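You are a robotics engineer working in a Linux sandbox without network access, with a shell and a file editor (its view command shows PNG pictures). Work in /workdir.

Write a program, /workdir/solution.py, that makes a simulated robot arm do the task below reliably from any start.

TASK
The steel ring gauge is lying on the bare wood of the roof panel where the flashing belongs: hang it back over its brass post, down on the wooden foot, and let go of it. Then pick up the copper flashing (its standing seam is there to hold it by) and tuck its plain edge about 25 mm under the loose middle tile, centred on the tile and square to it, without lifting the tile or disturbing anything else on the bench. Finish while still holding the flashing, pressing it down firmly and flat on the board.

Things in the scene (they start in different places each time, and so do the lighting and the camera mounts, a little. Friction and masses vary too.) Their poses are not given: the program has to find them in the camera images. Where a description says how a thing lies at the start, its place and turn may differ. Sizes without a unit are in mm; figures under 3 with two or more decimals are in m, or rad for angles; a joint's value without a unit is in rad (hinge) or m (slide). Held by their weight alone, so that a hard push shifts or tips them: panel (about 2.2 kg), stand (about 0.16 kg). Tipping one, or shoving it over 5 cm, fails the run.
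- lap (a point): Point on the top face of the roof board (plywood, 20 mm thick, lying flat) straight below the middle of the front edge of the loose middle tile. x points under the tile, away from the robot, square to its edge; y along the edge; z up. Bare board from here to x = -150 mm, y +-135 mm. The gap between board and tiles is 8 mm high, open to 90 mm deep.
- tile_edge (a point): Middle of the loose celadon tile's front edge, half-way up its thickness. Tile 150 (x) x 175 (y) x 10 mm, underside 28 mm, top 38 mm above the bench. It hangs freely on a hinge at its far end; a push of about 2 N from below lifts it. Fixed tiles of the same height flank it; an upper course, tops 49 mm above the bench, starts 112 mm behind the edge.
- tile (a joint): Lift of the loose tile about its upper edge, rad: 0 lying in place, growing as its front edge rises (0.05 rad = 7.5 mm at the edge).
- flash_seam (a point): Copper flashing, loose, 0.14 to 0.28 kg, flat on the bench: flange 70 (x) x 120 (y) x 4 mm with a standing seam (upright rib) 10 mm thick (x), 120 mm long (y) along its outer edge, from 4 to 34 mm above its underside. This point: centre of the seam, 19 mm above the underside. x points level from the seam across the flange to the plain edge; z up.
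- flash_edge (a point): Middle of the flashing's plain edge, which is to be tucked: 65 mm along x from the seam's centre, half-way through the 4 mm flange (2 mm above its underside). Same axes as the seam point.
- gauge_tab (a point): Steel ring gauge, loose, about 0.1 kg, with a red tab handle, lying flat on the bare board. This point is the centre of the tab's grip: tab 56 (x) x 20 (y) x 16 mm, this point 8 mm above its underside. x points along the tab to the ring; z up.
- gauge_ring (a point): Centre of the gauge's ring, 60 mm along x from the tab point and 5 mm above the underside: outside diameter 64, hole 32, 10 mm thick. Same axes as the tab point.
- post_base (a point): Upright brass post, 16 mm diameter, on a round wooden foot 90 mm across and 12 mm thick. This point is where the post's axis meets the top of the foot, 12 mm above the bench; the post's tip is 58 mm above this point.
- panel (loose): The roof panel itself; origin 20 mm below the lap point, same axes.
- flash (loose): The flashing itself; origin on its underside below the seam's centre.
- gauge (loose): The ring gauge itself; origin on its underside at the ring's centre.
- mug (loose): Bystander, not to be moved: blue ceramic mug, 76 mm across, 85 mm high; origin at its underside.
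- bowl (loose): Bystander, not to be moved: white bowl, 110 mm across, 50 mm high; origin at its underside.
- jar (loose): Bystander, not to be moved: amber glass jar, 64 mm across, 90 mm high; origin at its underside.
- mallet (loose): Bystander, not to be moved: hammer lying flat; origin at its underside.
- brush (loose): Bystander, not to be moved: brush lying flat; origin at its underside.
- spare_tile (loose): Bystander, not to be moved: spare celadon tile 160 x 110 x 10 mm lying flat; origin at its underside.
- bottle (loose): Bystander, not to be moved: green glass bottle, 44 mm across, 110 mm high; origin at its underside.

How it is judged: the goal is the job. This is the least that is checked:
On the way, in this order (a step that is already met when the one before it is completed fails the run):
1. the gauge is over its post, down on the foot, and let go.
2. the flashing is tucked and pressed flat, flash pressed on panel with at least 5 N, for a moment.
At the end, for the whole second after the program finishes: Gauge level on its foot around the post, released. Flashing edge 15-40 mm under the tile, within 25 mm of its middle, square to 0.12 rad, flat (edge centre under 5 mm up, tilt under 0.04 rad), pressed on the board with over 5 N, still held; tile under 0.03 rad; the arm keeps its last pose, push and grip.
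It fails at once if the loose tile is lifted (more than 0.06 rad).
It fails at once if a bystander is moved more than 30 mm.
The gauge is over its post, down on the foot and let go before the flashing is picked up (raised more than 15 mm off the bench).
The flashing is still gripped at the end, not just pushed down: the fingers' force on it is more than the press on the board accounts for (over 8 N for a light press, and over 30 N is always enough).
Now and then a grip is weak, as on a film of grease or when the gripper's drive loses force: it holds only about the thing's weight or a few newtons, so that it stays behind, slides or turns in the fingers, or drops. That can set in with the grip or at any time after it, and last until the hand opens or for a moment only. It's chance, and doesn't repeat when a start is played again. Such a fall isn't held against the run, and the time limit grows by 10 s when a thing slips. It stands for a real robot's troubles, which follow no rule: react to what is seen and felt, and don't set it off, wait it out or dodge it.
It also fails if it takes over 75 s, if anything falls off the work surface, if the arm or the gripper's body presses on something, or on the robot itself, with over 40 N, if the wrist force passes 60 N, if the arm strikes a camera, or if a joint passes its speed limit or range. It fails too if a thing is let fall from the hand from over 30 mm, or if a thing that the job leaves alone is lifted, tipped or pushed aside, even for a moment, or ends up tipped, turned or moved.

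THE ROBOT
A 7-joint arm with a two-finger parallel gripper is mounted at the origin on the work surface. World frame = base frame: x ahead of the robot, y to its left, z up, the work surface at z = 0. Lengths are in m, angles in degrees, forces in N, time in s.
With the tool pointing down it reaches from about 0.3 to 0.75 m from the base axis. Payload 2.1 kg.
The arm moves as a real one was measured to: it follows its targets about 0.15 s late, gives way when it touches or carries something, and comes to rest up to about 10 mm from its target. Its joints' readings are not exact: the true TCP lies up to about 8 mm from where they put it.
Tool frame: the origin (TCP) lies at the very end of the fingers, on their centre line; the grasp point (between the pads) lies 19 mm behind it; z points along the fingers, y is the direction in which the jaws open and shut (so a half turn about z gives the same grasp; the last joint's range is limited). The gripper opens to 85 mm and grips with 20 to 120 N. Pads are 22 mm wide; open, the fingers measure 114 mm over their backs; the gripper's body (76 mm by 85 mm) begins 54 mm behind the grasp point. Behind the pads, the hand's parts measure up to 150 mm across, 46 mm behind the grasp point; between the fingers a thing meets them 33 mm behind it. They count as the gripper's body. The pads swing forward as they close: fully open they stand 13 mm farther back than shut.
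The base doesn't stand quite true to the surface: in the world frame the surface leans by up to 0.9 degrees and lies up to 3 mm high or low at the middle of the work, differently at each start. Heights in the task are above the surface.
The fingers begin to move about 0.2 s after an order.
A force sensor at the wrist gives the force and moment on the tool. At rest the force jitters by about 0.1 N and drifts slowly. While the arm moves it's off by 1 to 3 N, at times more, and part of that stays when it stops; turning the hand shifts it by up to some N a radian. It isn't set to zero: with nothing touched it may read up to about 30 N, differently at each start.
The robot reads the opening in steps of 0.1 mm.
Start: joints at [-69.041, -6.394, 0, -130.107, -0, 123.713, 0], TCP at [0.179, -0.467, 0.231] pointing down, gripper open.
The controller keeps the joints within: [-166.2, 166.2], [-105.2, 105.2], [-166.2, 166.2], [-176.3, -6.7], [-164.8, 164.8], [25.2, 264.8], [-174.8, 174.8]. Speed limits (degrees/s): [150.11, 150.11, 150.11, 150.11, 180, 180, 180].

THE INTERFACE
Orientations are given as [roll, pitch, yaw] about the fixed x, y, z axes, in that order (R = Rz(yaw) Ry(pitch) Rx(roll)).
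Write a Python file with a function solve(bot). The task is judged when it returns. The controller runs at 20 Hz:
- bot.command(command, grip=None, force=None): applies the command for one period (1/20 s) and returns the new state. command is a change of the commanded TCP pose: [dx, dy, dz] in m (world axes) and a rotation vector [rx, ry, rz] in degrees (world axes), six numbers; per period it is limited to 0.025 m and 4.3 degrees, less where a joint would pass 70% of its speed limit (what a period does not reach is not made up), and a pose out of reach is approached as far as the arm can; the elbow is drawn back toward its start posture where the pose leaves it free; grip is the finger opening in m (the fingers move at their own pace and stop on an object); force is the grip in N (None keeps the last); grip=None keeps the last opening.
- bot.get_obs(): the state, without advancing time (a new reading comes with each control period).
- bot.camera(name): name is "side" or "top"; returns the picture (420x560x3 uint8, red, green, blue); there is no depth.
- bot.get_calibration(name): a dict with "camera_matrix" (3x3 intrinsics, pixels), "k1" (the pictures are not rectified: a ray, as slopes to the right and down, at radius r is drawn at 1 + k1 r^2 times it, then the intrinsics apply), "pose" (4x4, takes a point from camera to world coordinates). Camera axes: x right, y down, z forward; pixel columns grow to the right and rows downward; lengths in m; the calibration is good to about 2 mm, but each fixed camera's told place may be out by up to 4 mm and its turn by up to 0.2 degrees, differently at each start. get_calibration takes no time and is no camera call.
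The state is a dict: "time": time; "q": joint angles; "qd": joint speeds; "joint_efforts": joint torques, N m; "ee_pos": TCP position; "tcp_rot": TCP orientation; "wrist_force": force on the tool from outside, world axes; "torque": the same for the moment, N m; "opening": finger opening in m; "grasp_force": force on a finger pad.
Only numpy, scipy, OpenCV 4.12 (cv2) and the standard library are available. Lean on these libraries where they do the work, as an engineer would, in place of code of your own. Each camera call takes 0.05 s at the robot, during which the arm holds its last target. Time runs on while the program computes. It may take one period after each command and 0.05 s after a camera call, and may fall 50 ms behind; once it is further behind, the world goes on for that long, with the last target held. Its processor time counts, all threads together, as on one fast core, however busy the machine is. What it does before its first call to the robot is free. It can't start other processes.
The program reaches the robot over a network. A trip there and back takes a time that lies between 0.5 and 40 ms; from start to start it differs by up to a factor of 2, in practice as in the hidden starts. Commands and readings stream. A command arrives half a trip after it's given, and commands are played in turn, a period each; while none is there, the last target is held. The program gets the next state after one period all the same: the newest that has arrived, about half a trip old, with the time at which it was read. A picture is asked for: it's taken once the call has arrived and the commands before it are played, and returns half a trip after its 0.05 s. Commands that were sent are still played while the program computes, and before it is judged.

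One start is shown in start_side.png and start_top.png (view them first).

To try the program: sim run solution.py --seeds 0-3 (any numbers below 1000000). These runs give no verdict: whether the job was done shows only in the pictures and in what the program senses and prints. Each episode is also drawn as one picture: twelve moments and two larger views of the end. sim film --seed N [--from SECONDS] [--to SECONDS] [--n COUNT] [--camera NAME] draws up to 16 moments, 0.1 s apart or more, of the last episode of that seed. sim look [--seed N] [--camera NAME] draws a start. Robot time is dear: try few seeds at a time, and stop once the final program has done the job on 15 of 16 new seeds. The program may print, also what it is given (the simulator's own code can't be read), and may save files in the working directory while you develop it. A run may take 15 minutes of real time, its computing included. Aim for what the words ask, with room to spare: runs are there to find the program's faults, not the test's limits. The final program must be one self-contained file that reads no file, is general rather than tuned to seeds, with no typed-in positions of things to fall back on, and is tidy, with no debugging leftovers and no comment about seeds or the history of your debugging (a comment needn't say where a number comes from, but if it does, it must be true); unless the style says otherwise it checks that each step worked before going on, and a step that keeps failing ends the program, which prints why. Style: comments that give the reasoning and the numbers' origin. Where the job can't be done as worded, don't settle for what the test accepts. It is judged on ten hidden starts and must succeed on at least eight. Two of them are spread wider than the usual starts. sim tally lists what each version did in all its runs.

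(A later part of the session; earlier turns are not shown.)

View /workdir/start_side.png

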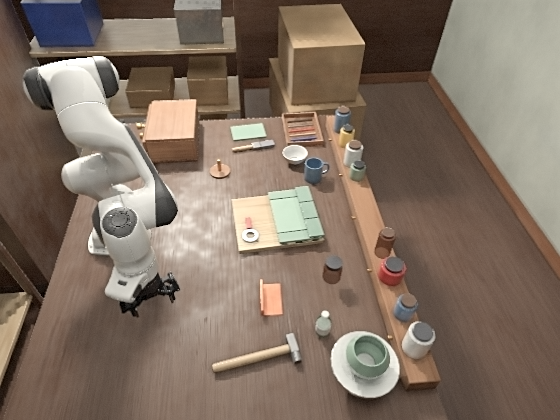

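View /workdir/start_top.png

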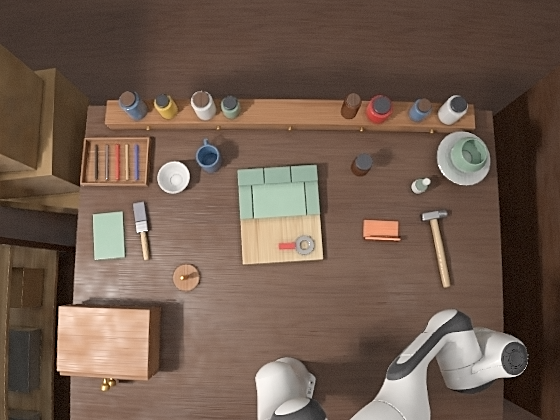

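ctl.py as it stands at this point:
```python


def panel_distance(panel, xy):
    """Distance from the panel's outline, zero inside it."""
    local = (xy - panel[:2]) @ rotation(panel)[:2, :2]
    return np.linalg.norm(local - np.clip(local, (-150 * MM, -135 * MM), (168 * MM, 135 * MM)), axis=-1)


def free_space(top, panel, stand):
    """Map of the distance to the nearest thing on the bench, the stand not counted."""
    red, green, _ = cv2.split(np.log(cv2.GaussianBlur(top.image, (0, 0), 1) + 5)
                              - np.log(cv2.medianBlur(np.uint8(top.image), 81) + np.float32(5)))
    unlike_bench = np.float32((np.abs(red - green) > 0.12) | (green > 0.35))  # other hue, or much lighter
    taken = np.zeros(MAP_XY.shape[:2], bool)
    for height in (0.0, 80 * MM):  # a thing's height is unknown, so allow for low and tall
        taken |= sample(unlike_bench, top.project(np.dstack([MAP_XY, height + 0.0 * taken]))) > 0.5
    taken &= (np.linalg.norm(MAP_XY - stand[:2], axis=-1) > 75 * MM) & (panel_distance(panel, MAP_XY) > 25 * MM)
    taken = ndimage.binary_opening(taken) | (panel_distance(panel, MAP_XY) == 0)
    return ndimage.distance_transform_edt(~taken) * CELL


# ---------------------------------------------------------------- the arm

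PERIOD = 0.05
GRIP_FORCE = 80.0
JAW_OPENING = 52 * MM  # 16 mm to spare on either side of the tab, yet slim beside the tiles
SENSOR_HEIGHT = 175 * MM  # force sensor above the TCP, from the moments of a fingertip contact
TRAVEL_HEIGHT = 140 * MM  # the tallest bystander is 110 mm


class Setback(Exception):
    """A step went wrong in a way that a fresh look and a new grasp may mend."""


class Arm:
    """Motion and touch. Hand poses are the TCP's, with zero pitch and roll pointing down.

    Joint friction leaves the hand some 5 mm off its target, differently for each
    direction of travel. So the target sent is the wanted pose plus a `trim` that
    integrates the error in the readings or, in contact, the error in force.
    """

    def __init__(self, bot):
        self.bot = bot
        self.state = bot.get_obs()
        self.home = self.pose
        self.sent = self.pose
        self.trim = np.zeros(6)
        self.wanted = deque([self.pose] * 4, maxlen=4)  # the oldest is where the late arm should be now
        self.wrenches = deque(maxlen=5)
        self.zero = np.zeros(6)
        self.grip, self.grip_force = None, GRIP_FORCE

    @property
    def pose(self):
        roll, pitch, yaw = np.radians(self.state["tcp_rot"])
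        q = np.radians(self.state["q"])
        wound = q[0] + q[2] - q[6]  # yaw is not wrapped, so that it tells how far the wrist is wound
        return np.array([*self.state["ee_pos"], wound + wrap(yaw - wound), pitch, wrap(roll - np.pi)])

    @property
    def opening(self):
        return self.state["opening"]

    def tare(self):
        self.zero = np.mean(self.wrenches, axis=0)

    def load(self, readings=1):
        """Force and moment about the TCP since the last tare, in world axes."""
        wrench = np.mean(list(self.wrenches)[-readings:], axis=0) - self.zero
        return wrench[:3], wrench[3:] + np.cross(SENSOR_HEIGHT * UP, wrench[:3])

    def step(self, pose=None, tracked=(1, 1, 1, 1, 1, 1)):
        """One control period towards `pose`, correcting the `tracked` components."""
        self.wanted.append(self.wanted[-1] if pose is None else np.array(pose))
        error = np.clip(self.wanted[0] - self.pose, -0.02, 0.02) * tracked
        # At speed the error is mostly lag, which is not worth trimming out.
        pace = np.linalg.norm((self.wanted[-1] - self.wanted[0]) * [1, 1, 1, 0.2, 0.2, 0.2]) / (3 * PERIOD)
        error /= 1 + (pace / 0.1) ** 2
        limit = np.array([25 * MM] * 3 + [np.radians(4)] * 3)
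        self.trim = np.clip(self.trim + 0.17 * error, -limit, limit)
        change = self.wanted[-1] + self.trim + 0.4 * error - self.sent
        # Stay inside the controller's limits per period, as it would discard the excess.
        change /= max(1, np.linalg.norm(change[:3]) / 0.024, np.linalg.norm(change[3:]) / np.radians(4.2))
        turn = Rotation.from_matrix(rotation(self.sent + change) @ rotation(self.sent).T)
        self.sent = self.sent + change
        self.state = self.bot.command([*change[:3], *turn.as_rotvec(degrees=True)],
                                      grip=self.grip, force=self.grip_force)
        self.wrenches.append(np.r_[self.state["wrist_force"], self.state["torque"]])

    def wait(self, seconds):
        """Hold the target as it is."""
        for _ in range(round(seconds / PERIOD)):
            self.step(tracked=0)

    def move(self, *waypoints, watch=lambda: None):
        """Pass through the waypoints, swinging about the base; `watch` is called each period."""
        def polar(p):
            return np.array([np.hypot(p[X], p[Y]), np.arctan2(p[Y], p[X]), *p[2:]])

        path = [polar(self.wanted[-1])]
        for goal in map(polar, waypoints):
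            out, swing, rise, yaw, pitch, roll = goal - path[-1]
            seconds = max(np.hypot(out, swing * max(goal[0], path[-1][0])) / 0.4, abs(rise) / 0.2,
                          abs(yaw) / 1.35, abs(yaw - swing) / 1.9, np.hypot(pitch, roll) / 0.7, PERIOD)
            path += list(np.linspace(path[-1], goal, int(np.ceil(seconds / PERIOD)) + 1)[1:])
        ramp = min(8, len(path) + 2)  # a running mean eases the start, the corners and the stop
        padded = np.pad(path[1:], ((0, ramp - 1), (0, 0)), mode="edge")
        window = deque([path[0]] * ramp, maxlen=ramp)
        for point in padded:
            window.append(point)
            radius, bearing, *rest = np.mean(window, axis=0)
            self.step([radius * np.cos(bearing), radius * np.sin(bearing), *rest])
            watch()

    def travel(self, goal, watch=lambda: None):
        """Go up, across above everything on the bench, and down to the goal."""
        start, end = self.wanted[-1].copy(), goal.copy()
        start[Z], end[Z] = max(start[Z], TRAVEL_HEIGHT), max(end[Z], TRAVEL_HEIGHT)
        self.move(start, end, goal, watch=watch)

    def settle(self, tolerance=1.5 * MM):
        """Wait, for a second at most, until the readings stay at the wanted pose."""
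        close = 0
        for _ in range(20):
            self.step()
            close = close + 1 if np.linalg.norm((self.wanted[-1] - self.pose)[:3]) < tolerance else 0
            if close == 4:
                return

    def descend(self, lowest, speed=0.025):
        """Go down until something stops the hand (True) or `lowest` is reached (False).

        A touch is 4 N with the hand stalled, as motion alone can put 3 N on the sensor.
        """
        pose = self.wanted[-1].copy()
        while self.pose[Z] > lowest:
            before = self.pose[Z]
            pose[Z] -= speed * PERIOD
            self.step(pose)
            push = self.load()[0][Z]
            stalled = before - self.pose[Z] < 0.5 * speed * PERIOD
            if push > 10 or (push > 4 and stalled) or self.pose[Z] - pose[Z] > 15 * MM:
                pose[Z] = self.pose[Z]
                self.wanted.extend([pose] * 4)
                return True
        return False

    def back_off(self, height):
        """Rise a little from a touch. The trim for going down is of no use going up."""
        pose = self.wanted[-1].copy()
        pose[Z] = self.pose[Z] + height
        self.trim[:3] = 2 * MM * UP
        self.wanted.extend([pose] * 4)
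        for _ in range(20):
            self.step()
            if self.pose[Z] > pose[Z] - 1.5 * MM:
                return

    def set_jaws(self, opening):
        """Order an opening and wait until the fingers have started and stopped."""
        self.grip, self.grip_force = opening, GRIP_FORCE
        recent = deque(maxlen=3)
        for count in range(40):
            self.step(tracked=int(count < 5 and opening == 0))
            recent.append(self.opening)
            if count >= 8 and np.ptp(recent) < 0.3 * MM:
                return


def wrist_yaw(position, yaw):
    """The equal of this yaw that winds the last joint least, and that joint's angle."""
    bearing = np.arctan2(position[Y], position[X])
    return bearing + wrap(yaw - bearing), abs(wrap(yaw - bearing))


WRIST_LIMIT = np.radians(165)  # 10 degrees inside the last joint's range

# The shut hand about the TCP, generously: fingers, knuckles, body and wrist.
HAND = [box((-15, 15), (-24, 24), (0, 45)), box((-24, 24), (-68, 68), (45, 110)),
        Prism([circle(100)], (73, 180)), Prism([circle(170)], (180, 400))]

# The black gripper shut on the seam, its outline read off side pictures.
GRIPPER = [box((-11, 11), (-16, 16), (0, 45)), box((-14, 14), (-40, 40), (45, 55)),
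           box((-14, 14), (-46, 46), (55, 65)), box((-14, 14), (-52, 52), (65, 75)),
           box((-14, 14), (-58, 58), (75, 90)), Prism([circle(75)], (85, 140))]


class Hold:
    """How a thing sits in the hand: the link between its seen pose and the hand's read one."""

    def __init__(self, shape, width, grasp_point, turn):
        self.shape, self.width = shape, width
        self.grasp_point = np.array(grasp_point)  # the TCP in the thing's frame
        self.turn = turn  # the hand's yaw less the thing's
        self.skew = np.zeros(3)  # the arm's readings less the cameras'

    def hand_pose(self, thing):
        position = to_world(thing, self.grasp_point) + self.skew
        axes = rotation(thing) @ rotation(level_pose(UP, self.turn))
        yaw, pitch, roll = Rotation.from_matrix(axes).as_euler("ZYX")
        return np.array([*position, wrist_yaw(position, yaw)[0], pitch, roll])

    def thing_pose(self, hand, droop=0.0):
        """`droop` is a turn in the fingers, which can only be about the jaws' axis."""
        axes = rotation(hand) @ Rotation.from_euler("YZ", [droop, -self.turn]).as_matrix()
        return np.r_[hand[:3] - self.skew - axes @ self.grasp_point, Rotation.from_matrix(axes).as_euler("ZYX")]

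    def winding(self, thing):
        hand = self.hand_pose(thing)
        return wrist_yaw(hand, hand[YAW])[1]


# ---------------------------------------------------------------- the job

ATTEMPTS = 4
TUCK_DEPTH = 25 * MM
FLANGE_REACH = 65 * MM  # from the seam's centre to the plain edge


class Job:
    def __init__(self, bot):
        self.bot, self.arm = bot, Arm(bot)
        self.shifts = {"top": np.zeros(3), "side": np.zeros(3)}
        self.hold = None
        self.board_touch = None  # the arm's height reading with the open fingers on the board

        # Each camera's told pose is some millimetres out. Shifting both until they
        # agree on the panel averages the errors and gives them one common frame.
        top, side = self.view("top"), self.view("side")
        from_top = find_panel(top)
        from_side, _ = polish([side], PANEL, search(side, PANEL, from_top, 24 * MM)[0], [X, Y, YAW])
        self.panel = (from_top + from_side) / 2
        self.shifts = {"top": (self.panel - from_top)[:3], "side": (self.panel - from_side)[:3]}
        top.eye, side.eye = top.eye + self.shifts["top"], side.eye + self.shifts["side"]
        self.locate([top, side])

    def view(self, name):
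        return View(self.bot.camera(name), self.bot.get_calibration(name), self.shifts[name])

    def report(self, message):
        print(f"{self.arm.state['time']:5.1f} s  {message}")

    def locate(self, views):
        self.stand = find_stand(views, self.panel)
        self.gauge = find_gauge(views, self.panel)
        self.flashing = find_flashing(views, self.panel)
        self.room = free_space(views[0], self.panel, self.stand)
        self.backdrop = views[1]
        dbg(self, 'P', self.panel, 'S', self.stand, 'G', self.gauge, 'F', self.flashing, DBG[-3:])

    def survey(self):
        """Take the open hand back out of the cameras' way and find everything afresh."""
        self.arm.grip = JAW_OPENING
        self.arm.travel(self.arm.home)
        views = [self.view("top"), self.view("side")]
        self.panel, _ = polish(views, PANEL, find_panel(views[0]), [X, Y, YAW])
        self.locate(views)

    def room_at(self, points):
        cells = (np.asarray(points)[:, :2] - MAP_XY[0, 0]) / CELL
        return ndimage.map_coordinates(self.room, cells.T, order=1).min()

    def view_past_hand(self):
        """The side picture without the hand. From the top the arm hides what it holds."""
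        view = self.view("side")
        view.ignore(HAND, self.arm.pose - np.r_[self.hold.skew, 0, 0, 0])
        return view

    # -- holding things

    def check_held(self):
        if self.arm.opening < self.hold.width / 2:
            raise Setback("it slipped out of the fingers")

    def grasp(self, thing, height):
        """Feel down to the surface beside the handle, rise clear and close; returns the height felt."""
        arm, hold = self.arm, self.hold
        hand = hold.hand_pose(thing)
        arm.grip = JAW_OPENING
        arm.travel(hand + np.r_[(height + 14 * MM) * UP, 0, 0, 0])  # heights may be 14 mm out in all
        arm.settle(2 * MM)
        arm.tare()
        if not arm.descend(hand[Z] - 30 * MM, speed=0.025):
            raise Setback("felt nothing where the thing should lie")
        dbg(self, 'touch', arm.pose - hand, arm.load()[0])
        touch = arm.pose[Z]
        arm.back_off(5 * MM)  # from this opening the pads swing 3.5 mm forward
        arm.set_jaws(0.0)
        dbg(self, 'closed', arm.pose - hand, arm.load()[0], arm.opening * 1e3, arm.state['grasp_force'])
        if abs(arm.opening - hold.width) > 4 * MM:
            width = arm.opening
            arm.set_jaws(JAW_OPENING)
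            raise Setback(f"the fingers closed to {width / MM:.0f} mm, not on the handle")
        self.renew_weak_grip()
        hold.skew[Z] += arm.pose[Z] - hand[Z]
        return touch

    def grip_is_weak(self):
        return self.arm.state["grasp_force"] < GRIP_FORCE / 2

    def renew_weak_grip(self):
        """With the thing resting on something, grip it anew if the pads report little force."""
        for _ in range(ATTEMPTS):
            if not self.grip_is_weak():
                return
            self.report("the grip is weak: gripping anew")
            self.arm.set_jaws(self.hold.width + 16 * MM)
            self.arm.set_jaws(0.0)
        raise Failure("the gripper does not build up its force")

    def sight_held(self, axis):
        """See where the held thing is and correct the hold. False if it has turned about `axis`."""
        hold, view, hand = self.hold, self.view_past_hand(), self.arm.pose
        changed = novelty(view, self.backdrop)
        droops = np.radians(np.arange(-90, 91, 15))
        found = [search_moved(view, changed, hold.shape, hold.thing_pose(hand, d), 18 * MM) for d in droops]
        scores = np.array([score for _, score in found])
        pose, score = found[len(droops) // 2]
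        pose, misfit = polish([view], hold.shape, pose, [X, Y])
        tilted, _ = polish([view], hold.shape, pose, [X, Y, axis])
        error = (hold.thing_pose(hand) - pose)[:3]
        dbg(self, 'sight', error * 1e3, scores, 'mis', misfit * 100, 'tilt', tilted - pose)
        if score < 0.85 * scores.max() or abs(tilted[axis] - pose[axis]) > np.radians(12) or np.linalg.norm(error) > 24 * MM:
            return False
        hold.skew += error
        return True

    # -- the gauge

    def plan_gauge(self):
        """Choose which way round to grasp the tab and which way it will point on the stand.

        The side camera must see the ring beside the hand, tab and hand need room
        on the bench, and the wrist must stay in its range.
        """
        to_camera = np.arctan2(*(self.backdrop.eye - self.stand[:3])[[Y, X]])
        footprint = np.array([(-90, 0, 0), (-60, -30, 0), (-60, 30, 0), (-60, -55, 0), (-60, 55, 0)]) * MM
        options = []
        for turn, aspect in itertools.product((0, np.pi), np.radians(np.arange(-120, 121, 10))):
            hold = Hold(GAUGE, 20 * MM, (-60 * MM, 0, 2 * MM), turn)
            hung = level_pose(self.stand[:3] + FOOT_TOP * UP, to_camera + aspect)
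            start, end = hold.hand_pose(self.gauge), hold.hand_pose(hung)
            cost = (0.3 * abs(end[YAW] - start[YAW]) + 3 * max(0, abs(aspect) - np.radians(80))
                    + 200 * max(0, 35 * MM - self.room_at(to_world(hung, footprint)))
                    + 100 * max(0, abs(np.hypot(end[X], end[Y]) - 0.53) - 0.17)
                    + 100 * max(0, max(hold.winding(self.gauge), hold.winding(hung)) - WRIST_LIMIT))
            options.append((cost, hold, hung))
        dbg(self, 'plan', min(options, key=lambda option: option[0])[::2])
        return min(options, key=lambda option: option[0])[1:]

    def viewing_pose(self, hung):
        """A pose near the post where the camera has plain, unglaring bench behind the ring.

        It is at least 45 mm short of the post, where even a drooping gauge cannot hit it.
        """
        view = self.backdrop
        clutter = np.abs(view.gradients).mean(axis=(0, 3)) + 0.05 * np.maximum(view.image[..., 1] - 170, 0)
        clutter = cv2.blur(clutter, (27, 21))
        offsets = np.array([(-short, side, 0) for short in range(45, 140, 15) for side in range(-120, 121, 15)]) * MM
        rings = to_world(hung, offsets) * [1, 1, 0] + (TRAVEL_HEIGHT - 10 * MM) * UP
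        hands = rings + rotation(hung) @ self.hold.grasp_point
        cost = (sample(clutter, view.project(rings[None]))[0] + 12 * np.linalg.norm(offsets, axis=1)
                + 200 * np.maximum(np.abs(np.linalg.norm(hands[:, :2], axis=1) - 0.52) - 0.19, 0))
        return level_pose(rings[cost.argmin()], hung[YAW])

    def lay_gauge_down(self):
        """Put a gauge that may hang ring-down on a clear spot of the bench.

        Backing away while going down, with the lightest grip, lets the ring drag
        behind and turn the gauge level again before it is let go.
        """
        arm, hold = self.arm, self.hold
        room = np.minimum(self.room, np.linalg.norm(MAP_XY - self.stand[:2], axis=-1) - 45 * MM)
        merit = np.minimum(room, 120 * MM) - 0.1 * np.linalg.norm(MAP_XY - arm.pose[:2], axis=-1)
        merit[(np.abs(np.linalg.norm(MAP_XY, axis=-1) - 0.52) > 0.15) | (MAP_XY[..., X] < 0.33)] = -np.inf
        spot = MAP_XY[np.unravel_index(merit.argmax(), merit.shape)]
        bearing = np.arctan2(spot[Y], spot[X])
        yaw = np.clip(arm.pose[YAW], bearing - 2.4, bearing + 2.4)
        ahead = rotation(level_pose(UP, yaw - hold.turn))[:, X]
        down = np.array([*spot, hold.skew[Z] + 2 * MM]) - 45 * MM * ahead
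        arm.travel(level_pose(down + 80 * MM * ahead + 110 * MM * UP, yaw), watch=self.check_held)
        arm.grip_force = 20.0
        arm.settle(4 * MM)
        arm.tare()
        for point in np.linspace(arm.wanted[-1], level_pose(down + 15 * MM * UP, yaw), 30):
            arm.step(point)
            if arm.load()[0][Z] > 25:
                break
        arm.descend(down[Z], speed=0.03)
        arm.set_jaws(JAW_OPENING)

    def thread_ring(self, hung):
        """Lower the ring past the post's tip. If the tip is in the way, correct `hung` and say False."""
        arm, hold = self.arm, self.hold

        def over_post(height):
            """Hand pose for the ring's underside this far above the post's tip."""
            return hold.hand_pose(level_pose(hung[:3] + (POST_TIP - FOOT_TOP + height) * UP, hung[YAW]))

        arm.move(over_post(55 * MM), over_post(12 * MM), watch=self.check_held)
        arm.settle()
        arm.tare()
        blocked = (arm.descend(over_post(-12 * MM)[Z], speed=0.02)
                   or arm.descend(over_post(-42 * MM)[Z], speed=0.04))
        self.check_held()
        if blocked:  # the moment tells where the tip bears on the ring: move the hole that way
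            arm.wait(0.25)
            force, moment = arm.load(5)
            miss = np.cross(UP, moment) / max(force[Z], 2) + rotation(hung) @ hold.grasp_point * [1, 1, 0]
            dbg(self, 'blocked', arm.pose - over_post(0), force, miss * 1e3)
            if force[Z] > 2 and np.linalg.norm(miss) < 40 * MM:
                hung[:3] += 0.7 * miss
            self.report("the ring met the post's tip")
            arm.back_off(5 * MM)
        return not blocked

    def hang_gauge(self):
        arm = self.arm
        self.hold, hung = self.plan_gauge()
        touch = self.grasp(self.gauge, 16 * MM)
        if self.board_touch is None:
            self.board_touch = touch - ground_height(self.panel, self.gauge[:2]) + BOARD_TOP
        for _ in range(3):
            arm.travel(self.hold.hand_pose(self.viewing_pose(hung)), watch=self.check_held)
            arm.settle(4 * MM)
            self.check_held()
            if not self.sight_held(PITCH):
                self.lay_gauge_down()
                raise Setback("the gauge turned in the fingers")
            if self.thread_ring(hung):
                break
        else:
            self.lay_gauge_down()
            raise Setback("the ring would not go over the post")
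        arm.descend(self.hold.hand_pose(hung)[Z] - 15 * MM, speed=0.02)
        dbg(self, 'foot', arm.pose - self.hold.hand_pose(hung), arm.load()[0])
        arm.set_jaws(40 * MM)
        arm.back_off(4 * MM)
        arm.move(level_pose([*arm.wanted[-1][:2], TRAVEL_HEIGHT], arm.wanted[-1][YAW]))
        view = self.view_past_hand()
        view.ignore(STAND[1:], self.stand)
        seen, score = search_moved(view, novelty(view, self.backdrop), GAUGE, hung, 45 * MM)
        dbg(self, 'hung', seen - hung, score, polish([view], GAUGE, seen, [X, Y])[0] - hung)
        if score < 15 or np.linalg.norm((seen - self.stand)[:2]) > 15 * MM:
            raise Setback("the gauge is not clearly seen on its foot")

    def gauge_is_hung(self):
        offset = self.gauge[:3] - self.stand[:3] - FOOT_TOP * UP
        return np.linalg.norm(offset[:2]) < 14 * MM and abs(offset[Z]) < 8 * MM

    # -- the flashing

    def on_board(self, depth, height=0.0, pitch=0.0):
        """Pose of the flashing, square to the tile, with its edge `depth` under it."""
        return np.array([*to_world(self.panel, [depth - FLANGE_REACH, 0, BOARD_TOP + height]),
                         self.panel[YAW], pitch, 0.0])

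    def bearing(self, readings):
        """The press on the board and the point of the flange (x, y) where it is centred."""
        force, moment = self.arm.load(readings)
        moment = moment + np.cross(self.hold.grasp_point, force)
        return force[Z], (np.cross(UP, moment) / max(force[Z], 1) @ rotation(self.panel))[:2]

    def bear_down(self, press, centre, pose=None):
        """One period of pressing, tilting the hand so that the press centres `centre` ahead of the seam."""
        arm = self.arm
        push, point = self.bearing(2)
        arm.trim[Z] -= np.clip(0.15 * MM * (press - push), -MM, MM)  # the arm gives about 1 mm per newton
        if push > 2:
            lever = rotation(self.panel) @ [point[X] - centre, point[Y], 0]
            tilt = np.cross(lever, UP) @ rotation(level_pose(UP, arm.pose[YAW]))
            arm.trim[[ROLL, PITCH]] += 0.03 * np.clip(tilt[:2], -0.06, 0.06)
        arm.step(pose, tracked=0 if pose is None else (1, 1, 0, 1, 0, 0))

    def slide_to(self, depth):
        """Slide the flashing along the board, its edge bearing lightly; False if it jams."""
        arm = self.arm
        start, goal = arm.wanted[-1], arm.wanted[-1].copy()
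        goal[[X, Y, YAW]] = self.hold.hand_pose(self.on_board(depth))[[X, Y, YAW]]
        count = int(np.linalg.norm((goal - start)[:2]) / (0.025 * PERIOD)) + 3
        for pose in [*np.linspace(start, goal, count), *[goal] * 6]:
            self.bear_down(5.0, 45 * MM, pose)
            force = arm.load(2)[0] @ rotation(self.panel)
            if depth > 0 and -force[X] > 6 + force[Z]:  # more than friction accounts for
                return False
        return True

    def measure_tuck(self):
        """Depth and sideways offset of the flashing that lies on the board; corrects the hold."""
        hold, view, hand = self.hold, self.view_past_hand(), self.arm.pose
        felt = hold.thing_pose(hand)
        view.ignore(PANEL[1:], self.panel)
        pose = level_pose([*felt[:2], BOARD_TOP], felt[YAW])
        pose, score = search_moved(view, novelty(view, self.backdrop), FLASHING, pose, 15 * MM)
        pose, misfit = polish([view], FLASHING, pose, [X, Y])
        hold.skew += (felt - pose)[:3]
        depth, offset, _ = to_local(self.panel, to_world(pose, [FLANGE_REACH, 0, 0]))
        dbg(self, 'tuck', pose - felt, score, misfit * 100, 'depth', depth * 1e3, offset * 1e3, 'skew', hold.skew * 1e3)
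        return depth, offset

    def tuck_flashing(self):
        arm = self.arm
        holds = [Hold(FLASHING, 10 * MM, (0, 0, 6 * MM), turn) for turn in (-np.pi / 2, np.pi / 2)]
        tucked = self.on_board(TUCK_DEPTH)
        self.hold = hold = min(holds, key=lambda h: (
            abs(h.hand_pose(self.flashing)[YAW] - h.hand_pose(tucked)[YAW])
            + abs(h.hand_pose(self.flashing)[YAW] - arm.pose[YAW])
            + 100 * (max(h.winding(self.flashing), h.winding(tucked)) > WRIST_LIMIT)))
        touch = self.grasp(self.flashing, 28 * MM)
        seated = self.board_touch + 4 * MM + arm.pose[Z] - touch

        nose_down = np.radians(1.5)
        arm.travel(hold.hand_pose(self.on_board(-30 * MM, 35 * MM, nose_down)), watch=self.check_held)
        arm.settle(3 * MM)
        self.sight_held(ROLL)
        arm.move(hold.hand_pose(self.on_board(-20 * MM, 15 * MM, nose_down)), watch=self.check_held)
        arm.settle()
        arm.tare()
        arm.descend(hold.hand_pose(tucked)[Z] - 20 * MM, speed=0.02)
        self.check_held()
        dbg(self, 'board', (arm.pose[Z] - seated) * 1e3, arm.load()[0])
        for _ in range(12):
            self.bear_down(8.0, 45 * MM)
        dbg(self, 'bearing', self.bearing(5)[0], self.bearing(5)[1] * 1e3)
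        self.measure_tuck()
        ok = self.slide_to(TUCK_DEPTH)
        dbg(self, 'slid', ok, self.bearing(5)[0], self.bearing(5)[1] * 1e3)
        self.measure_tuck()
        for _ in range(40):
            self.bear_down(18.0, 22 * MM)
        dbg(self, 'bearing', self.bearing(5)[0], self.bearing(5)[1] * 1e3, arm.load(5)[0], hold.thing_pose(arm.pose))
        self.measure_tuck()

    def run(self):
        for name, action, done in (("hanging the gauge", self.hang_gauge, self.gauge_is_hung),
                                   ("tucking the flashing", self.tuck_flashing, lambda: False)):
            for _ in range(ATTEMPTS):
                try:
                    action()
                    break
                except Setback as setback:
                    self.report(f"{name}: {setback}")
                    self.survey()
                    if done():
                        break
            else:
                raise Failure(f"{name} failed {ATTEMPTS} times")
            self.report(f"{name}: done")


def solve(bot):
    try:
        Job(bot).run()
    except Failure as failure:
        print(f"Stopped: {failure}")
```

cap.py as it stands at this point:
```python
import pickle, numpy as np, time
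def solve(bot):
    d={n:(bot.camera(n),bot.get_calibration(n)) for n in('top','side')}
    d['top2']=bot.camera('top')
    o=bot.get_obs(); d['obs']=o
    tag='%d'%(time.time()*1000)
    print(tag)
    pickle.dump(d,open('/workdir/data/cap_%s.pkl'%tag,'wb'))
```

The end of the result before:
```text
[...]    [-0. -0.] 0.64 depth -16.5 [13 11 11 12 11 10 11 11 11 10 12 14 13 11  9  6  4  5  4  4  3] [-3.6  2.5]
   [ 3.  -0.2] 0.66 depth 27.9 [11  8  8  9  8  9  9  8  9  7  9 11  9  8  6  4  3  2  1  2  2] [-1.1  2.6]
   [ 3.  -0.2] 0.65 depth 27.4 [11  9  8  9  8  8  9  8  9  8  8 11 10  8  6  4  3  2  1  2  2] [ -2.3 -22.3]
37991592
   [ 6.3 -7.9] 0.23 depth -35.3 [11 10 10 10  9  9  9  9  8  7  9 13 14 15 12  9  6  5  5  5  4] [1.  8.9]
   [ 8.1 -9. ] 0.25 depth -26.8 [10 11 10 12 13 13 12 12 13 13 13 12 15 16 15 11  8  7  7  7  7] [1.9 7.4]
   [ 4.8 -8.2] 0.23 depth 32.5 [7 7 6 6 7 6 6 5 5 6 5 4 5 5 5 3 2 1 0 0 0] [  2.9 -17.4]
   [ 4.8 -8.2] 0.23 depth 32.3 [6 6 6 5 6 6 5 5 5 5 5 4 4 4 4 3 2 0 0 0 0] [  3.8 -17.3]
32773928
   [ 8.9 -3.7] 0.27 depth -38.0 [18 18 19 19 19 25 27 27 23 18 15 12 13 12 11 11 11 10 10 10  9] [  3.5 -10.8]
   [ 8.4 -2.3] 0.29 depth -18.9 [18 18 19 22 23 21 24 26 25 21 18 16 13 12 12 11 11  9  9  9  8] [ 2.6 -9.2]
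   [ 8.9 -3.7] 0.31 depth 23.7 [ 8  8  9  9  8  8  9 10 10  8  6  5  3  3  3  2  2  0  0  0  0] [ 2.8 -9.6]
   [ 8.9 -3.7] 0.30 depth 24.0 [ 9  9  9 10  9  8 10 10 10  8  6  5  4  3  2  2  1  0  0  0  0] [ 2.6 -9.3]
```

```bash
cd /workdir; python3 - <<'E'
s=open('ctl.py').read()
def cut(a,b,new):
    global s
    i=s.index(a); j=s.index(b,i); s=s[:i]+new+s[j:]
def rep(a,b):
    global s
    assert a in s,a
    s=s.replace(a,b)
rep("175 * MM  # force sensor above the TCP, from the moments of a fingertip contact","280 * MM  # moments are read about this point above the TCP (fitted to fingertip touches)")
cut("GRIPPER = [","\n\nclass Hold",'''GRIPPER = [box((-11, 11), (-16, 16), (0, 49)), box((-14, 14), (-40, 40), (49, 59)),
           box((-14, 14), (-46, 46), (59, 69)), box((-14, 14), (-52, 52), (69, 79)),
           box((-14, 14), (-58, 58), (79, 94)), Prism([circle(75)], (89, 144))]
''')
rep("        self.trim = np.clip(self.trim + 0.17 * error","        # The gains are low because the outstretched arm rings at about 1.6 Hz with higher ones.\n        self.trim = np.clip(self.trim + 0.13 * error")
rep("0.4 * error","0.15 * error")
rep("min(8, len(path) + 2)","min(11, len(path) + 2)")
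rep('''        view = self.view("side")
        view.ignore(HAND''','''        view = self.view("side")
        view.ignore(HAND''')
rep('''        return View(self.bot.camera(name), self.bot.get_calibration(name), self.shifts[name])''','''        image = self.bot.camera(name)
        self.arm.state = self.bot.get_obs()  # the reading that goes with the picture
        return View(image, self.bot.get_calibration(name), self.shifts[name])''')
i=s.index("    def sight_held"); j=s.index("    # -- the gauge"); s=s[:i]+s[j:]
rep("    def lay_gauge_down",'''    def sight_gauge(self):
        """See where the held ring is and correct the hold. False if it has turned in the fingers.

        One camera is enough, as the ring's height is known from the grasp.
        """
        hold, view = self.hold, self.view_past_hand()
        hand, changed = self.arm.pose, novelty(view, self.backdrop)
        (pose, score), *drooping = (search_moved(view, changed, GAUGE, hold.thing_pose(hand, droop), 18 * MM)
                                    for droop in np.radians(np.arange(0, 91, 15)))
        pose, misfit = polish([view], GAUGE, pose, [X, Y])
        droop = polish([view], GAUGE, pose, [X, Y, PITCH])[0][PITCH] - pose[PITCH]
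        error = (hold.thing_pose(hand) - pose)[:3]
        dbg(self, 'sight', error * 1e3, score, [s for _, s in drooping], 'mis', misfit * 100, 'droop', np.degrees(droop))
        # Camera and arm errors explain a shift of up to about 20 mm, and the fit a tilt of a few degrees.
        if score < 0.9 * max(s for _, s in drooping) or droop > np.radians(10) or np.linalg.norm(error) > 22 * MM:
            return False
        hold.skew += error
        return True

    def lay_gauge_down''')
rep("self.sight_held(PITCH)","self.sight_gauge()")
rep('''`droop` is a turn in the fingers, which can only be about the jaws' axis.''','''`droop` is a turn in the fingers about the thing's own y axis.''')
rep('''Rotation.from_euler("YZ", [droop, -self.turn])''','''Rotation.from_euler("ZY", [-self.turn, droop])''')
rep("            arm.settle(4 * MM)\n            self.check_held()","            arm.settle(4 * MM)\n            arm.wait(0.2)\n            self.check_held()")
cut("    def bearing(","    def run(",'''    def bearing(self, readings):
        """The press on the board and the point of the flange (x, y) where it is centred."""
        force, moment = self.arm.load(readings)
        moment = moment + np.cross(self.hold.grasp_point, force)
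        return force[Z], (np.cross(UP, moment) / max(force[Z], 1) @ rotation(self.panel))[:2]

    def press_flat(self, press):
        """Press, tilting the hand until the press is centred well inside the flange.

        A tilted flange bears on one of its edges, so this proves it flat without
        knowing how the bench leans. False if it does not come about in 4 s.
        """
        arm, centre, steady = self.arm, np.array([25 * MM, 0]), 0
        for _ in range(80):
            push, point = self.bearing(2)
            arm.regulate_press(press)
            if push > 4:
                lever = np.clip(point - centre, -50 * MM, 50 * MM) * (0.06, 0.035)  # up to 3.4 and 2 degrees/s
                tilt = np.cross([*lever, 0], UP) @ rotation(level_pose(UP, self.hold.turn))
                arm.trim[[ROLL, PITCH]] += tilt[:2]
            arm.step(tracked=0)
            self.check_held()
            push, point = self.bearing(4)
            flat = abs(push - press) < 3 and np.all(np.abs(point - centre) < (17 * MM, 30 * MM))
            steady = steady + 1 if flat else 0
            if steady == 5 or self.grip_is_weak():
                break
        dbg(self, 'press', steady, push, point * 1e3, arm.load(4)[0], self.hold.thing_pose(arm.pose))
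        return steady == 5 and not self.grip_is_weak()

    def slide_to(self, depth):
        """Slide the flashing along the board with a light press; False if it jams.

        The board guides the 4 mm flange into the 8 mm gap, which the arm could not hit in mid-air.
        """
        arm = self.arm
        start, goal = arm.wanted[-1].copy(), arm.wanted[-1].copy()
        start[:2] = arm.pose[:2]
        goal[[X, Y, YAW]] = self.hold.hand_pose(self.on_board(depth))[[X, Y, YAW]]
        count = int(np.linalg.norm((goal - start)[:2]) / (0.025 * PERIOD)) + 3
        for pose in [*[start] * 8, *np.linspace(start, goal, count), *[goal] * 10]:  # ease off, slide, arrive
            arm.regulate_press(5.0)
            arm.step(pose, tracked=(1, 1, 0, 1, 1, 1))
            self.check_held()
            force = arm.load(2)[0] @ rotation(self.panel)
            if depth > 0 and -force[X] > 4 + force[Z]:  # more than friction accounts for
                return False
        return True

    def sight_seam(self):
        """See how far the edge is under the tile, and correct the hold.

        Glare can make copper look like the board, but the black gripper always
        stands out, and its jaws hold the seam on its centre line.
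        """
        hold, view = self.hold, self.view("side")
        hand = self.arm.pose
        hold.skew[Z] = hand[Z] - BOARD_TOP - hold.grasp_point[Z]
        seen, contrast = search_dark(view, GRIPPER, hand - np.r_[0, 0, hold.skew[Z], 0, 0, 0], 21 * MM)
        if contrast < 0.08:
            self.report("the gripper is hard to see: going by the arm's readings")
        else:
            hold.skew = (hand - seen)[:3]
        depth = to_local(self.panel, hand[:3] - hold.skew)[X] + FLANGE_REACH
        dbg(self, 'seam', contrast * 100, 'depth', depth * 1e3, 'skew', hold.skew * 1e3, 'y', to_local(self.panel, hold.thing_pose(hand)[:3])[Y] * 1e3)
        return depth

    def find_grasp_point(self):
        """Where along the seam the fingers are.

        The skew seen here also shifted the grasp; the flashing's outline refines that guess.
        """
        hold, view = self.hold, self.view_past_hand()
        hold.grasp_point[Y] = -hold.skew @ rotation(self.flashing)[:, Y]
        pose = hold.thing_pose(self.arm.pose)
        offsets = np.arange(-9, 9.1, 1.5) * MM
        support = view.support(FLASHING, np.array([[*to_world(pose, [0, y, 0]), *pose[3:]] for y in offsets]))
        dbg(self, 'along', hold.grasp_point[Y] * 1e3, -offsets[support.argmax()] * 1e3)
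        hold.grasp_point[Y] -= offsets[support.argmax()]

    def reseat(self):
        """Let the flashing settle on the board and take hold of it afresh, where it lies."""
        arm = self.arm
        self.report("the flashing is not held properly: gripping it anew on the board")
        arm.grip_force = 20.0  # lets a flashing that has turned in the fingers turn back
        for _ in range(30):
            if arm.pose[Z] < self.board_touch + 14 * MM:
                break
            arm.step(arm.wanted[-1] - np.r_[0, 0, 1.5 * MM * (arm.load()[0][Z] < 12), 0, 0, 0], tracked=0)
        arm.trim[Z] = 0
        arm.wanted.extend([np.r_[arm.pose[:3], arm.wanted[-1][3:]]] * 4)
        arm.set_jaws(self.hold.width + 16 * MM)  # no wider, or a finger would meet the tile
        arm.back_off(4 * MM)
        arm.wait(0.25)
        arm.tare()
        arm.descend(self.board_touch, speed=0.02)
        arm.back_off(2.5 * MM)
        arm.set_jaws(0.0)
        self.check_held()

    def fetch_flashing(self):
        """Pick the flashing up and set it on the board, its edge 25 mm short of the tile."""
        arm = self.arm
        holds = [Hold(FLASHING, 10 * MM, (0, 0, 6 * MM), turn) for turn in (-np.pi / 2, np.pi / 2)]
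        landing = self.on_board(-25 * MM, pitch=np.radians(0.5))
        self.hold = hold = min(holds, key=lambda h: (
            abs(h.hand_pose(self.flashing)[YAW] - h.hand_pose(landing)[YAW])
            + abs(h.hand_pose(self.flashing)[YAW] - arm.pose[YAW])
            + 100 * (max(h.winding(self.flashing), h.winding(landing)) > WRIST_LIMIT)))
        touch = self.grasp(self.flashing, 28 * MM)
        seated = self.board_touch + 4 * MM + arm.pose[Z] - touch  # the touch was on the 4 mm flange

        # After a fall its edge may lie under the tile, which lifting it there would raise.
        corners = to_local(self.panel, to_world(self.flashing, FLASHING[0].tops[0]))
        if ground_height(self.panel, self.flashing[:2]) == BOARD_TOP and corners[:, X].max() > -15 * MM:
            back = rotation(self.panel)[:, X] * (corners[:, X].max() + 20 * MM)
            arm.move(arm.wanted[-1] - np.r_[back, 0, 0, 0])
            arm.settle(4 * MM)

        # Turned in the fingers it could hang 40 mm lower, so the last 45 mm are felt for.
        above = hold.hand_pose(landing)
        above[Z] = seated + 45 * MM
        arm.travel(above, watch=self.check_held)
        arm.settle(3 * MM)
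        arm.tare()
        landed = arm.descend(seated + 15 * MM, speed=0.045) or arm.descend(seated - 10 * MM, speed=0.02)
        self.check_held()
        dbg(self, 'board', (arm.pose[Z] - seated) * 1e3, arm.load()[0])
        if not landed:
            raise Failure("the board was not felt under the flashing")
        if arm.pose[Z] > seated + 6 * MM:
            self.reseat()

    def tuck_flashing(self):
        arm = self.arm
        self.fetch_flashing()
        for _ in range(ATTEMPTS):
            if self.press_flat(14.0):
                break
            self.reseat()
        else:
            raise Failure("the flashing does not lie flat on the board")
        # Keep the tilt found to be flat, with the edge 0.5 degrees lower so that it hugs the board.
        flat = self.hold.thing_pose(arm.pose)
        arm.wanted.extend([self.hold.hand_pose(flat + np.r_[0, 0, 0, 0, np.radians(0.5), 0])] * 4)
        self.sight_seam()
        self.find_grasp_point()

        for _ in range(ATTEMPTS):
            if not self.slide_to(TUCK_DEPTH):
                self.report("the edge met something: drawing back")
                self.slide_to(-15 * MM)
                self.reseat()
                self.panel, _ = polish([self.view_past_hand()], PANEL, self.panel, [X, Y, YAW])
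                self.sight_seam()
                continue
            # 18 N is firm, and stays over 5 N even if the fingers slip the 2 mm down to the flange.
            pressed = self.press_flat(18.0)
            depth = self.sight_seam()
            if not pressed or self.grip_is_weak():
                self.reseat()
            elif -4 * MM < depth - TUCK_DEPTH < 7 * MM:
                self.report(f"the edge is {depth / MM:.0f} mm under the tile, pressed with {self.bearing(4)[0]:.0f} N")
                return
        raise Failure("the flashing would not go under the tile and lie flat")

''')
rep('''    def set_jaws(''','''    def regulate_press(self, press):
        """Trim the height for one period towards this push; the arm gives about 1 mm per newton."""
        self.trim[Z] -= np.clip(0.17 * MM * (press - self.load(2)[0][Z]), -1.5 * MM, 1.5 * MM)

    def set_jaws(''')
rep("def on_board(self, depth, height=0.0, pitch=0.0)","def on_board(self, depth, pitch=0.0)"); rep("BOARD_TOP + height]","BOARD_TOP]")
rep("DBG[-3:]","[list(d) for d in DBG[-3:]]")
open('ctl.py','w').write(s)
E
cat vis.py ctl.py rec.py > dev.py; sim run dev.py --seeds 4,5,7,9
cat > cap.py <<'E'
import pickle
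def solve(bot):
    d={n:(bot.camera(n),bot.get_calibration(n)) for n in('top','side')}
    tag='%08d'%(d['top'][1]['pose'][0][3]*1e8); print(tag)
    pickle.dump(d,open('/workdir/data/cap_%s.pkl'%tag,'wb'))
E
sim run cap.py --seeds 12-35 | awk '/^seed/{s=$2+0} /^    [0-9]+$/{system("mv data/cap_"$1".pkl data/s"s".pkl")}'; OPENBLAS_NUM_THREADS=1 python3 tv.py 12 36
```

```text
seed 4: ran (50.45 s, 0.92 s of it while the program computed)
  peaks (forces smoothed over 0.04 s; joint_speed as a share of its limit): {'wrist_N': 21.55, 'joint_speed': 0.4}
  printed:
       .0.1 P [590.6 -76.7 0. -14.5 0. 0. ] S [ 531.5 -423.4 -1.4 0. 0. 0. ] G [524.5 -32.9 18.6 94.8 0. 0. ] F [556. 452.8 1.5 -77.5 0. 0. ] 24.4 55.5 38.0 13.5 58.1 45.2 32.1 44.9 17.0 16.7
       .0.1 plan 0.6 [ 531.5 -423.4 10.6 -15.1 0. 0. ]
       .5.1 touch [-2.8 0.5 3.8 -0. 0. 0.1] [-7.2 2.2 20.8]
       .6.0 closed [ 2.1 -0.5 10.6 0. -0.2 0.8] [-0.2 -0.2 -0.7] 17.8 78.5
       .9.3 sight [ 9.7 -3.2 0. ] 120.4 120.9 81.8 44.6 28.6 21.9 16.5 mis 11.7 droop 2.8
       .14.1 foot [ 0.9 -1. 2.4 -0. 0.2 0.1] [-0.4 0.7 4.1]
       .16.1 hung [3. 0. 0. 0. 0. 0.] 169.3 [1.4 0. 0. 0. 0. 0. ]
     16.1 s  hanging the gauge: done
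       .22.9 touch [ 0.5 0.3 1. -0. -0.2 0. ] [-2.1 -1.5 9. ]
       .23.9 closed [-0.1 -0.5 6.4 0. -0.2 0.2] [0.2 0.3 0.3] 8.6 80.8
     24.5 s  tucking the flashing: it slipped out of the fingers
       .28.9 P [590.4 -76.6 0. -14.5 0. 0. ] S [587.4 446.7 -21. 0. 0. 0. ] G [ 532.4 -425.7 8.8 -18.6 0. 0. ] F [558.1 454.8 2.1 -77.4 0. 0. ] 22.2 25.1 52.3 26.4 58.1 44.1 32.3 49.9 23.8 16.9
       .36.5 touch [-0.5 -0.4 0.5 -0. -0. 0. ] [-4.1 -2.8 11.1]
       .37.5 closed [ 0. -0.6 5.9 0. -0.2 0.2] [0. 0.7 0.9] 8.6 81.0
       .42.5 board 0.4 [-1. 0.2 4.9]
       .44.5 press 5 13.8 [23.8 -7.5] [-3. -0.5 13.8] [509.1 -53.3 21.4 -15.3 0.1 -0.6]
       .44.6 seam 38.9 depth -27.8 skew [ 7.5 -4.5 7.2] y 4.8
       .44.6 along -6.3 -1.5
       .49.1 press 5 19.1 [ 33.2 -12.5] [-4. -0.3 19.1] [554.1 -68. 19.9 -14.4 0.4 -0.7]
       .49.1 seam 42.3 depth 27.8 skew [ 7.5 -4.5 7.2] y -0.7
     49.1 s  the edge is 28 mm under the tile, pressed with 19 N
     49.1 s  tucking the flashing: done
    TAG 34286663
seed 5: ran (35.61 s, 0.56 s of it while the program computed)
  peaks (forces smoothed over 0.04 s; joint_speed as a share of its limit): {'wrist_N': 20.42, 'joint_speed': 0.58}
  printed:
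       .0.1 P [576.3 99.2 0. -7.3 0. 0. ] S [ 393. -251.8 -7. 0. 0. 0. ] G [480. 175.2 21.2 104.4 0. 0. ] F [508.5 373.4 2.5 -16.5 0. 0. ] 32.8 62.0 39.6 20.8 55.2 48.3 22.1 24.4 20.6 16.6
       .0.1 plan 0.5 [ 393. -251.8 5. -167.2 0. 0. ]
       .5.8 touch [-0.4 0.1 -2.1 0. 0. 0.1] [-9.2 -1.5 15.3]
       .6.7 closed [1.5 0.2 3.5 0. 0.1 0.6] [-0.1 -0.3 -1. ] 17.8 81.3
       .9.8 sight [ 1.4 -4.7 0. ] 86.7 77.3 39.6 18.1 16.0 11.0 5.3 mis 22.2 droop 0.7
       .14.5 foot [ 0.8 -0.6 3.1 -0. -0. -0.1] [-0.9 0.4 4. ]
       .16.6 hung [0. 0. 0. 0. 0. 0.] 138.0 [-0.1 1. 0. 0. 0. 0. ]
     16.6 s  hanging the gauge: done
       .22.3 touch [-0.1 0. 1. 0. -0. 0. ] [-3. -1.5 11.1]
       .23.2 closed [ 0.2 -0.4 6.4 0. -0.3 -0.2] [ 0. -0.1 0.5] 8.6 80.9
       .27.5 board 0.4 [-0.7 -0.1 4.5]
       .29.8 press 5 13.8 [21.6 -6.3] [-2.9 -1.8 13.8] [493.3 113.4 17.7 -7.3 -0.3 0.1]
       .29.9 seam 49.3 depth -23.7 skew [ 4.5 -1.5 4.1] y 4.5
       .29.9 along 0.2 3.0
       .34.2 press 5 19.3 [33.8 9.6] [-4.1 -1.1 19.3] [539. 103.7 20.2 -6.8 0. -0.2]
       .34.3 seam 56.8 depth 28.3 skew [ 3. -6. 4.2] y 4.3
     34.3 s  the edge is 28 mm under the tile, pressed with 19 N
     34.3 s  tucking the flashing: done
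    TAG 33860257
seed 7: ran (35.17 s, 0.53 s of it while the program computed)
  peaks (forces smoothed over 0.04 s; joint_speed as a share of its limit): {'wrist_N': 19.83, 'joint_speed': 0.36}
  printed:
       .0.1 P [535.1 0.2 0. -9.2 0. 0. ] S [ 536.1 -421.1 -5.7 0. 0. 0. ] G [486.2 -23.8 20.9 -64.3 0. 0. ] F [569.4 314.8 2.4 121.4 0. 0. ] 26.6 57.2 35.2 13.0 45.4 53.7 37.4 15.1 19.4 13.6
       .0.1 plan 0.0 [ 536.1 -421.1 6.3 -59.7 0. 0. ]
       .5.5 touch [-0.3 0.5 -1.6 0. 0.1 0. ] [-8.9 -0.5 15. ]
       .6.4 closed [ 1.1 0.1 4. 0.1 -0.1 0.5] [ 0.1 0. -1. ] 17.8 79.8
       .9.3 sight [ 0.4 -1.7 0. ] 134.2 120.0 110.0 106.7 94.1 50.1 18.4 mis 13.7 droop 0.1
       .14.0 foot [ 0.9 -0.8 3.2 -0. -0.1 0. ] [-0.9 0.6 4.2]
       .16.0 hung [3. 3. 0. 0. 0. 0.] 156.9 [2.5 2.2 0. 0. 0. 0. ]
     16.0 s  hanging the gauge: done
       .21.8 touch [ 0.2 0.3 2.4 0. -0.1 0.1] [-1.7 -0.8 7.9]
       .22.8 closed [ 0.5 -0.5 7.6 -0. -0.3 -0. ] [-0. -0.4 2.4] 8.6 81.5
       .28.0 board 5.9 [-1. 0.1 5.3]
       .29.7 press 5 14.1 [ 9.6 -10.9] [-2.8 0.4 14.1] [450.7 15.5 20.2 -8.9 -1. -1.4]
       .29.7 seam 49.0 depth -29.2 skew [ 7.5 -6. 7.8] y 6.2
       .29.8 along 3.3 9.0
       .33.8 press 5 20.6 [30.1 4.8] [-3.9 -0.6 20.6] [497.3 6.3 20.9 -9.3 -0.4 -1.4]
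       .33.9 seam 40.4 depth 28.1 skew [ 6. -6. 8.4] y 0.2
     33.9 s  the edge is 28 mm under the tile, pressed with 21 N
     33.9 s  tucking the flashing: done
    TAG 31643715
seed 9: ran (34.8 s, 0.54 s of it while the program computed)
  peaks (forces smoothed over 0.04 s; joint_speed as a share of its limit): {'wrist_N': 17.63, 'joint_speed': 0.52}
  printed:
       .0.1 P [ 517.9 -103.6 0. 9.6 0. 0. ] S [345.9 278.4 1.5 0. 0. 0. ] G [ 479.1 -123.4 19.6 9.8 0. 0. ] F [ 388.9 -426.4 0.6 61.4 0. 0. ] 29.9 58.5 35.3 15.5 40.4 61.2 39.0 13.5 12.5 11.7
       .0.1 plan 0.1 [345.9 278.4 13.5 -4.2 0. 0. ]
       .5.0 touch [-0.9 0.5 0.2 -0.1 0.2 0.2] [-9.1 3.4 24.7]
       .5.9 closed [ 1.2 -1.2 6.2 -0.2 -0.3 -0.4] [ 0.2 0.2 -1.1] 17.8 79.1
       .9.7 sight [0.6 4. 0. ] 67.1 64.1 19.7 7.6 10.6 7.7 5.9 mis 19.6 droop 5.4
       .14.5 foot [ 1.5 1.5 2.2 -0. -0.3 0.2] [-0.7 -0.2 4.7]
       .16.5 hung [0. 6. 0. 0. 0. 0.] 62.4 [1.3 5.1 0. 0. 0. 0. ]
     16.5 s  hanging the gauge: done
       .22.8 touch [-0. -0.1 1.3 0. 0. -0. ] [-1.6 1.4 4.7]
       .23.7 closed [-0.2 0.1 6.7 -0. -0.3 -0.2] [-0.4 0.3 -1.9] 8.6 81.1
       .28.7 board -0.6 [-0.8 0.5 4.7]
       .29.4 press 5 14.8 [14.2 14.1] [-2.9 0.9 14.8] [ 432.7 -119.9 17.2 9.8 0.1 -1.2]
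       .29.5 seam 29.7 depth -25.1 skew [ 4.5 -6. 3.9] y 4.9
       .29.5 along 6.8 6.0
       .33.4 press 5 19.1 [30.3 -4.8] [-2.6 0.3 19.1] [ 480.4 -108.2 19.7 8.6 0.4 -0.5]
       .33.5 seam 31.7 depth 28.8 skew [ 3. -4.5 3.5] y 0.0
     33.5 s  the edge is 29 mm under the tile, pressed with 19 N
     33.5 s  tucking the flashing: done
    TAG 35212225
seed 4 drawn, picture: /workdir/pics/film_23_4.png
seed 5 drawn, picture: /workdir/pics/film_23_5.png
seed 7 drawn, picture: /workdir/pics/film_23_7.png
seed 9 drawn, picture: /workdir/pics/film_23_9.png
4 run
12 P [543.7 -39.6   0.  -10.8] [-6.7  1.4  0.   0.5] S [578.2 374.4  -1.9   0. ] [25.9 62.2] G [464.   61.9  21.4  86.6] [38.7 21.3] F [ 550.  -313.6    0.9   48.1] [47.8 55.5 42.6 15.4 18.4 16.5] t 0.10 0.33
13 P [513.6 -74.4   0.   -8.2] [-7.4  0.6  0.  -0.2] S [ 550.9 -408.6   -3.2    0. ] [25.  60.2] G [ 462.6 -119.1   19.7    4.1] [36.6 15.8] F [571.2 258.2  -1.5  61.7] [51.2 59.2 51.8 17.3 19.  18.7] t 0.06 0.27
14 P [540.3  52.4   0.   12.8] [ 0.4 -6.8  0.   0.3] S [360.5 323.1  -3.9   0. ] [32.4 60.5] G [452.2  94.2  16.2  92.2] [35.6 17.3] F [ 596.2 -390.2    3.5  120.9] [33.4 52.6 48.8 12.6 21.7 15.5] t 0.10 0.34
15 P [532.6 -32.2   0.  -15.6] [ 0.3 -6.6  0.  -0.1] S [ 519.  -338.8   -2.9    0. ] [22.1 65.2] G [484.1 -30.4  20.4  48.4] [44.3 13.8] F [365.3 335.1   1.6  12.5] [52.9 61.9 27.4 16.6 17.4 16.5] t 0.09 0.31
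16 P [ 500.2 -107.     0.    -5.1] [1.8 3.9 0.  0.4] S [ 420.1 -321.5    0.2    0. ] [26.8 63.5] G [442.  -57.1  18.6  81. ] [36.8 13.8] F [419.1 347.5  -6.2 -49.9] [59.  44.8 16.2 19.7 16.5 14.7] t 0.08 0.28
17 P [564.7   6.1   0.   -4.4] [ 3.3 -6.4  0.   0.3] S [428.6 284.7   3.3   0. ] [26.6 50.4] G [ 511.5   44.1   25.8 -106.5] [35.8 17.1] F [ 520.5 -260.1   -3.7 -127.8] [40.1 32.3 20.4 35.9 17.  10.2] t 0.10 0.31
18 P [518.3  78.3   0.  -14.1] [-0.   7.2  0.   0.5] S [531.3 378.9   4.5   0. ] [33.  62.6] G [ 434.3  110.5   22.5 -132.8] [36.7 17.9] F [ 420.6 -350.1   -5.   -36.4] [43.  45.2 31.2 17.1 16.  13.8] t 0.09 0.29
19 P [596.4  69.5   0.  -14.8] [-0.5 -3.7  0.   0.3] S [ 376.2 -342.6   -7.1    0. ] [32.1 59.4] G [518.6  -2.7  25.  -42.3] [32.7 20.6] F [438.5 364.1   1.7 -37.2] [44.4 57.9 44.7 31.6 18.8 13.9] t 0.08 0.28
20 P [523.4  68.2   0.    1. ] [ 1.3 -1.2  0.   0.3] S [ 366.5 -252.7    1.     0. ] [24.5 58. ] G [ 424.4   77.8   17.5 -107.6] [35.4 16. ] F [505.2 339.5  -8.2  61.4] [52.  55.8 41.5 14.5 21.2 19. ] t 0.09 0.27
21 P [540.1  45.3   0.  -14.2] [-6.  -6.3  0.  -0.3] S [ 423.3 -426.6    4.5    0. ] [30.1 64.9] G [443.1  95.2  19.9 129.7] [37.9 17.8] F [488.4 396.1  -3.  178.4] [18.6 24.  62.  46.8 12.3  8. ] t 0.07 0.26
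22 P [ 572.9 -123.3    0.     5.3] [-2.6  1.5  0.   0. ] S [445.7 385.1  -0.    0. ] [32.5 59.5] G [ 522.8 -121.3   19.6   -3.1] [38.1 16.6] F [ 522.6 -408.     0.7 -143.4] [48.5 49.7 18.7 14.9 18.4 18. ] t 0.08 0.26
23 P [545.8 -71.8   0.  -13.2] [-6.4  3.4  0.   0.4] S [564.9 331.   -3.4   0. ] [24.5 57.7] G [498.  -71.3  21.8  -2.2] [36. 14.] F [ 410.5 -421.    -0.8  -33.1] [43.  52.6 36.4 24.2 15.2 14.6] t 0.07 0.28
24 P [504.9  68.3   0.    0.5] [  2.6 -14.5   0.    0.4] S [452.3 289.1  -0.    0. ] [31.6 65.1] G [461.1  13.8  20.  -86.5] [38.2 14.5] F [ 452.6 -493.4   -5.9   62.3] [35.  50.7 15.1 11.8 15.5 15. ] t 0.09 0.29
25 P [561.2 -76.8   0.   -4.5] [ 5.7  5.4  0.  -0.6] S [ 391.6 -364.6   -0.     0. ] [28.6 62.2] G [ 484.3  -35.7   20.1 -123.9] [34.6 18.2] F [493.  245.8   1.1  78.6] [46.3 52.5 24.6 12.2 19.4 15.6] t 0.08 0.28
26 P [552.6 -74.2   0.    7.4] [ 4.5 -2.1  0.  -0.1] S [536.6 264.3  -0.8   0. ] [33.5 57.2] G [484.9 -85.2  21.5 -37.1] [33.9 17.2] F [ 594.9 -304.2   -0.5  -96.2] [47.4 37.1 22.2 32.2 21.1 14.5] t 0.08 0.28
27 P [604.7 -66.6   0.   -5.9] [-7.6  2.3  0.   0.4] S [497.2 319.5   3.    0. ] [22.9 50.1] G [ 535.7 -152.1   19.7  -76. ] [42.9 14.4] F [ 505.7 -409.1   -2.9  171.8] [41.2 54.7 23.  12.4 20.1 19.5] t 0.10 0.31
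28 P [518.  -80.1   0.  -15.8] [ 1.9 -2.7  0.   0.2] S [ 465.  -395.    -0.9    0. ] [31.2 54.1] G [469.5 -77.7  20.5 -51. ] [37.4 14.7] F [433.  288.3  -1.3 -88.1] [61.4 44.5 20.7 31.3 19.8 17.8] t 0.07 0.25
29 P [545.8  10.3   0.   -8. ] [-0.3  2.   0.  -0.4] S [538.  342.3  -5.8   0. ] [32.2 58.6] G [473.2 -11.3  19.   38.9] [37.6 14.9] F [ 449.8 -274.3    3.3   -3.4] [50.8 47.5 13.6 17.3 20.9 16.8] t 0.10 0.30
30 P [528.1 -98.9   0.    3.6] [ 1.8 -1.7  0.   0.2] S [586.9 270.6  -3.4   0. ] [30.  63.3] G [ 439.3 -159.1   19.2  -75.2] [41.  18.2] F [ 537.9 -427.4    0.4  163.6] [48.7 63.9 28.4 21.5 14.3 11.5] t 0.07 0.29
31 P [597.9 -54.8   0.   -0.7] [-14.4  -3.5   0.    0.5] S [518.8 396.3  -0.1   0. ] [27.  69.3] G [507.1   2.4  17.5 111.7] [36.7 19. ] F [ 496.8 -294.4   -1.3 -142. ] [55.4 41.4 23.7 38.1 20.7 11. ] t 0.09 0.26
32 P [566.3 -36.    0.   -5.8] [ 1.9 -0.2  0.   0.3] S [ 569.9 -247.4   -2.2    0. ] [32.7 61.7] G [502.9 -85.5  18.8 -44.3] [36.3 17.5] F [446.8 483.4  -0.2 -67.4] [64.  38.6 29.9 54.3 18.9 11.3] t 0.08 0.27
33 P [549.9 -83.4   0.   -8.5] [-0.8 -2.5  0.  -0.2] S [ 434.2 -422.1    1.4    0. ] [32.1 56. ] G [499.  -85.8  26.3 -72.6] [33.9 11.9] F [387.5 416.7  -2.8 -52.8] [64.3 50.1 30.3 53.  16.8 16. ] t 0.05 0.25
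34 P [549.5 -13.2   0.    5.2] [ 1.7  0.9  0.  -0.2] S [ 521.7 -257.2   -1.     0. ] [24.  61.6] G [455.3 -36.5  20.2 134.9] [35.9 11.1] F [447.9 233.6   0.5 113.2] [46.7 53.  36.3 14.6 17.3 16.2] t 0.07 0.26
35 P [498.5  37.7   0.   15.3] [-3.9 -5.   0.  -0.3] S [543.2 380.5  -0.5   0. ] [26.6 67.7] G [ 422.9  -79.1   21.5 -117.9] [32.9 18.5] F [ 527.4 -247.3   -2.2 -123.1] [46.4 34.9 19.1 35.2 12.3  9.9] t 0.06 0.27
```

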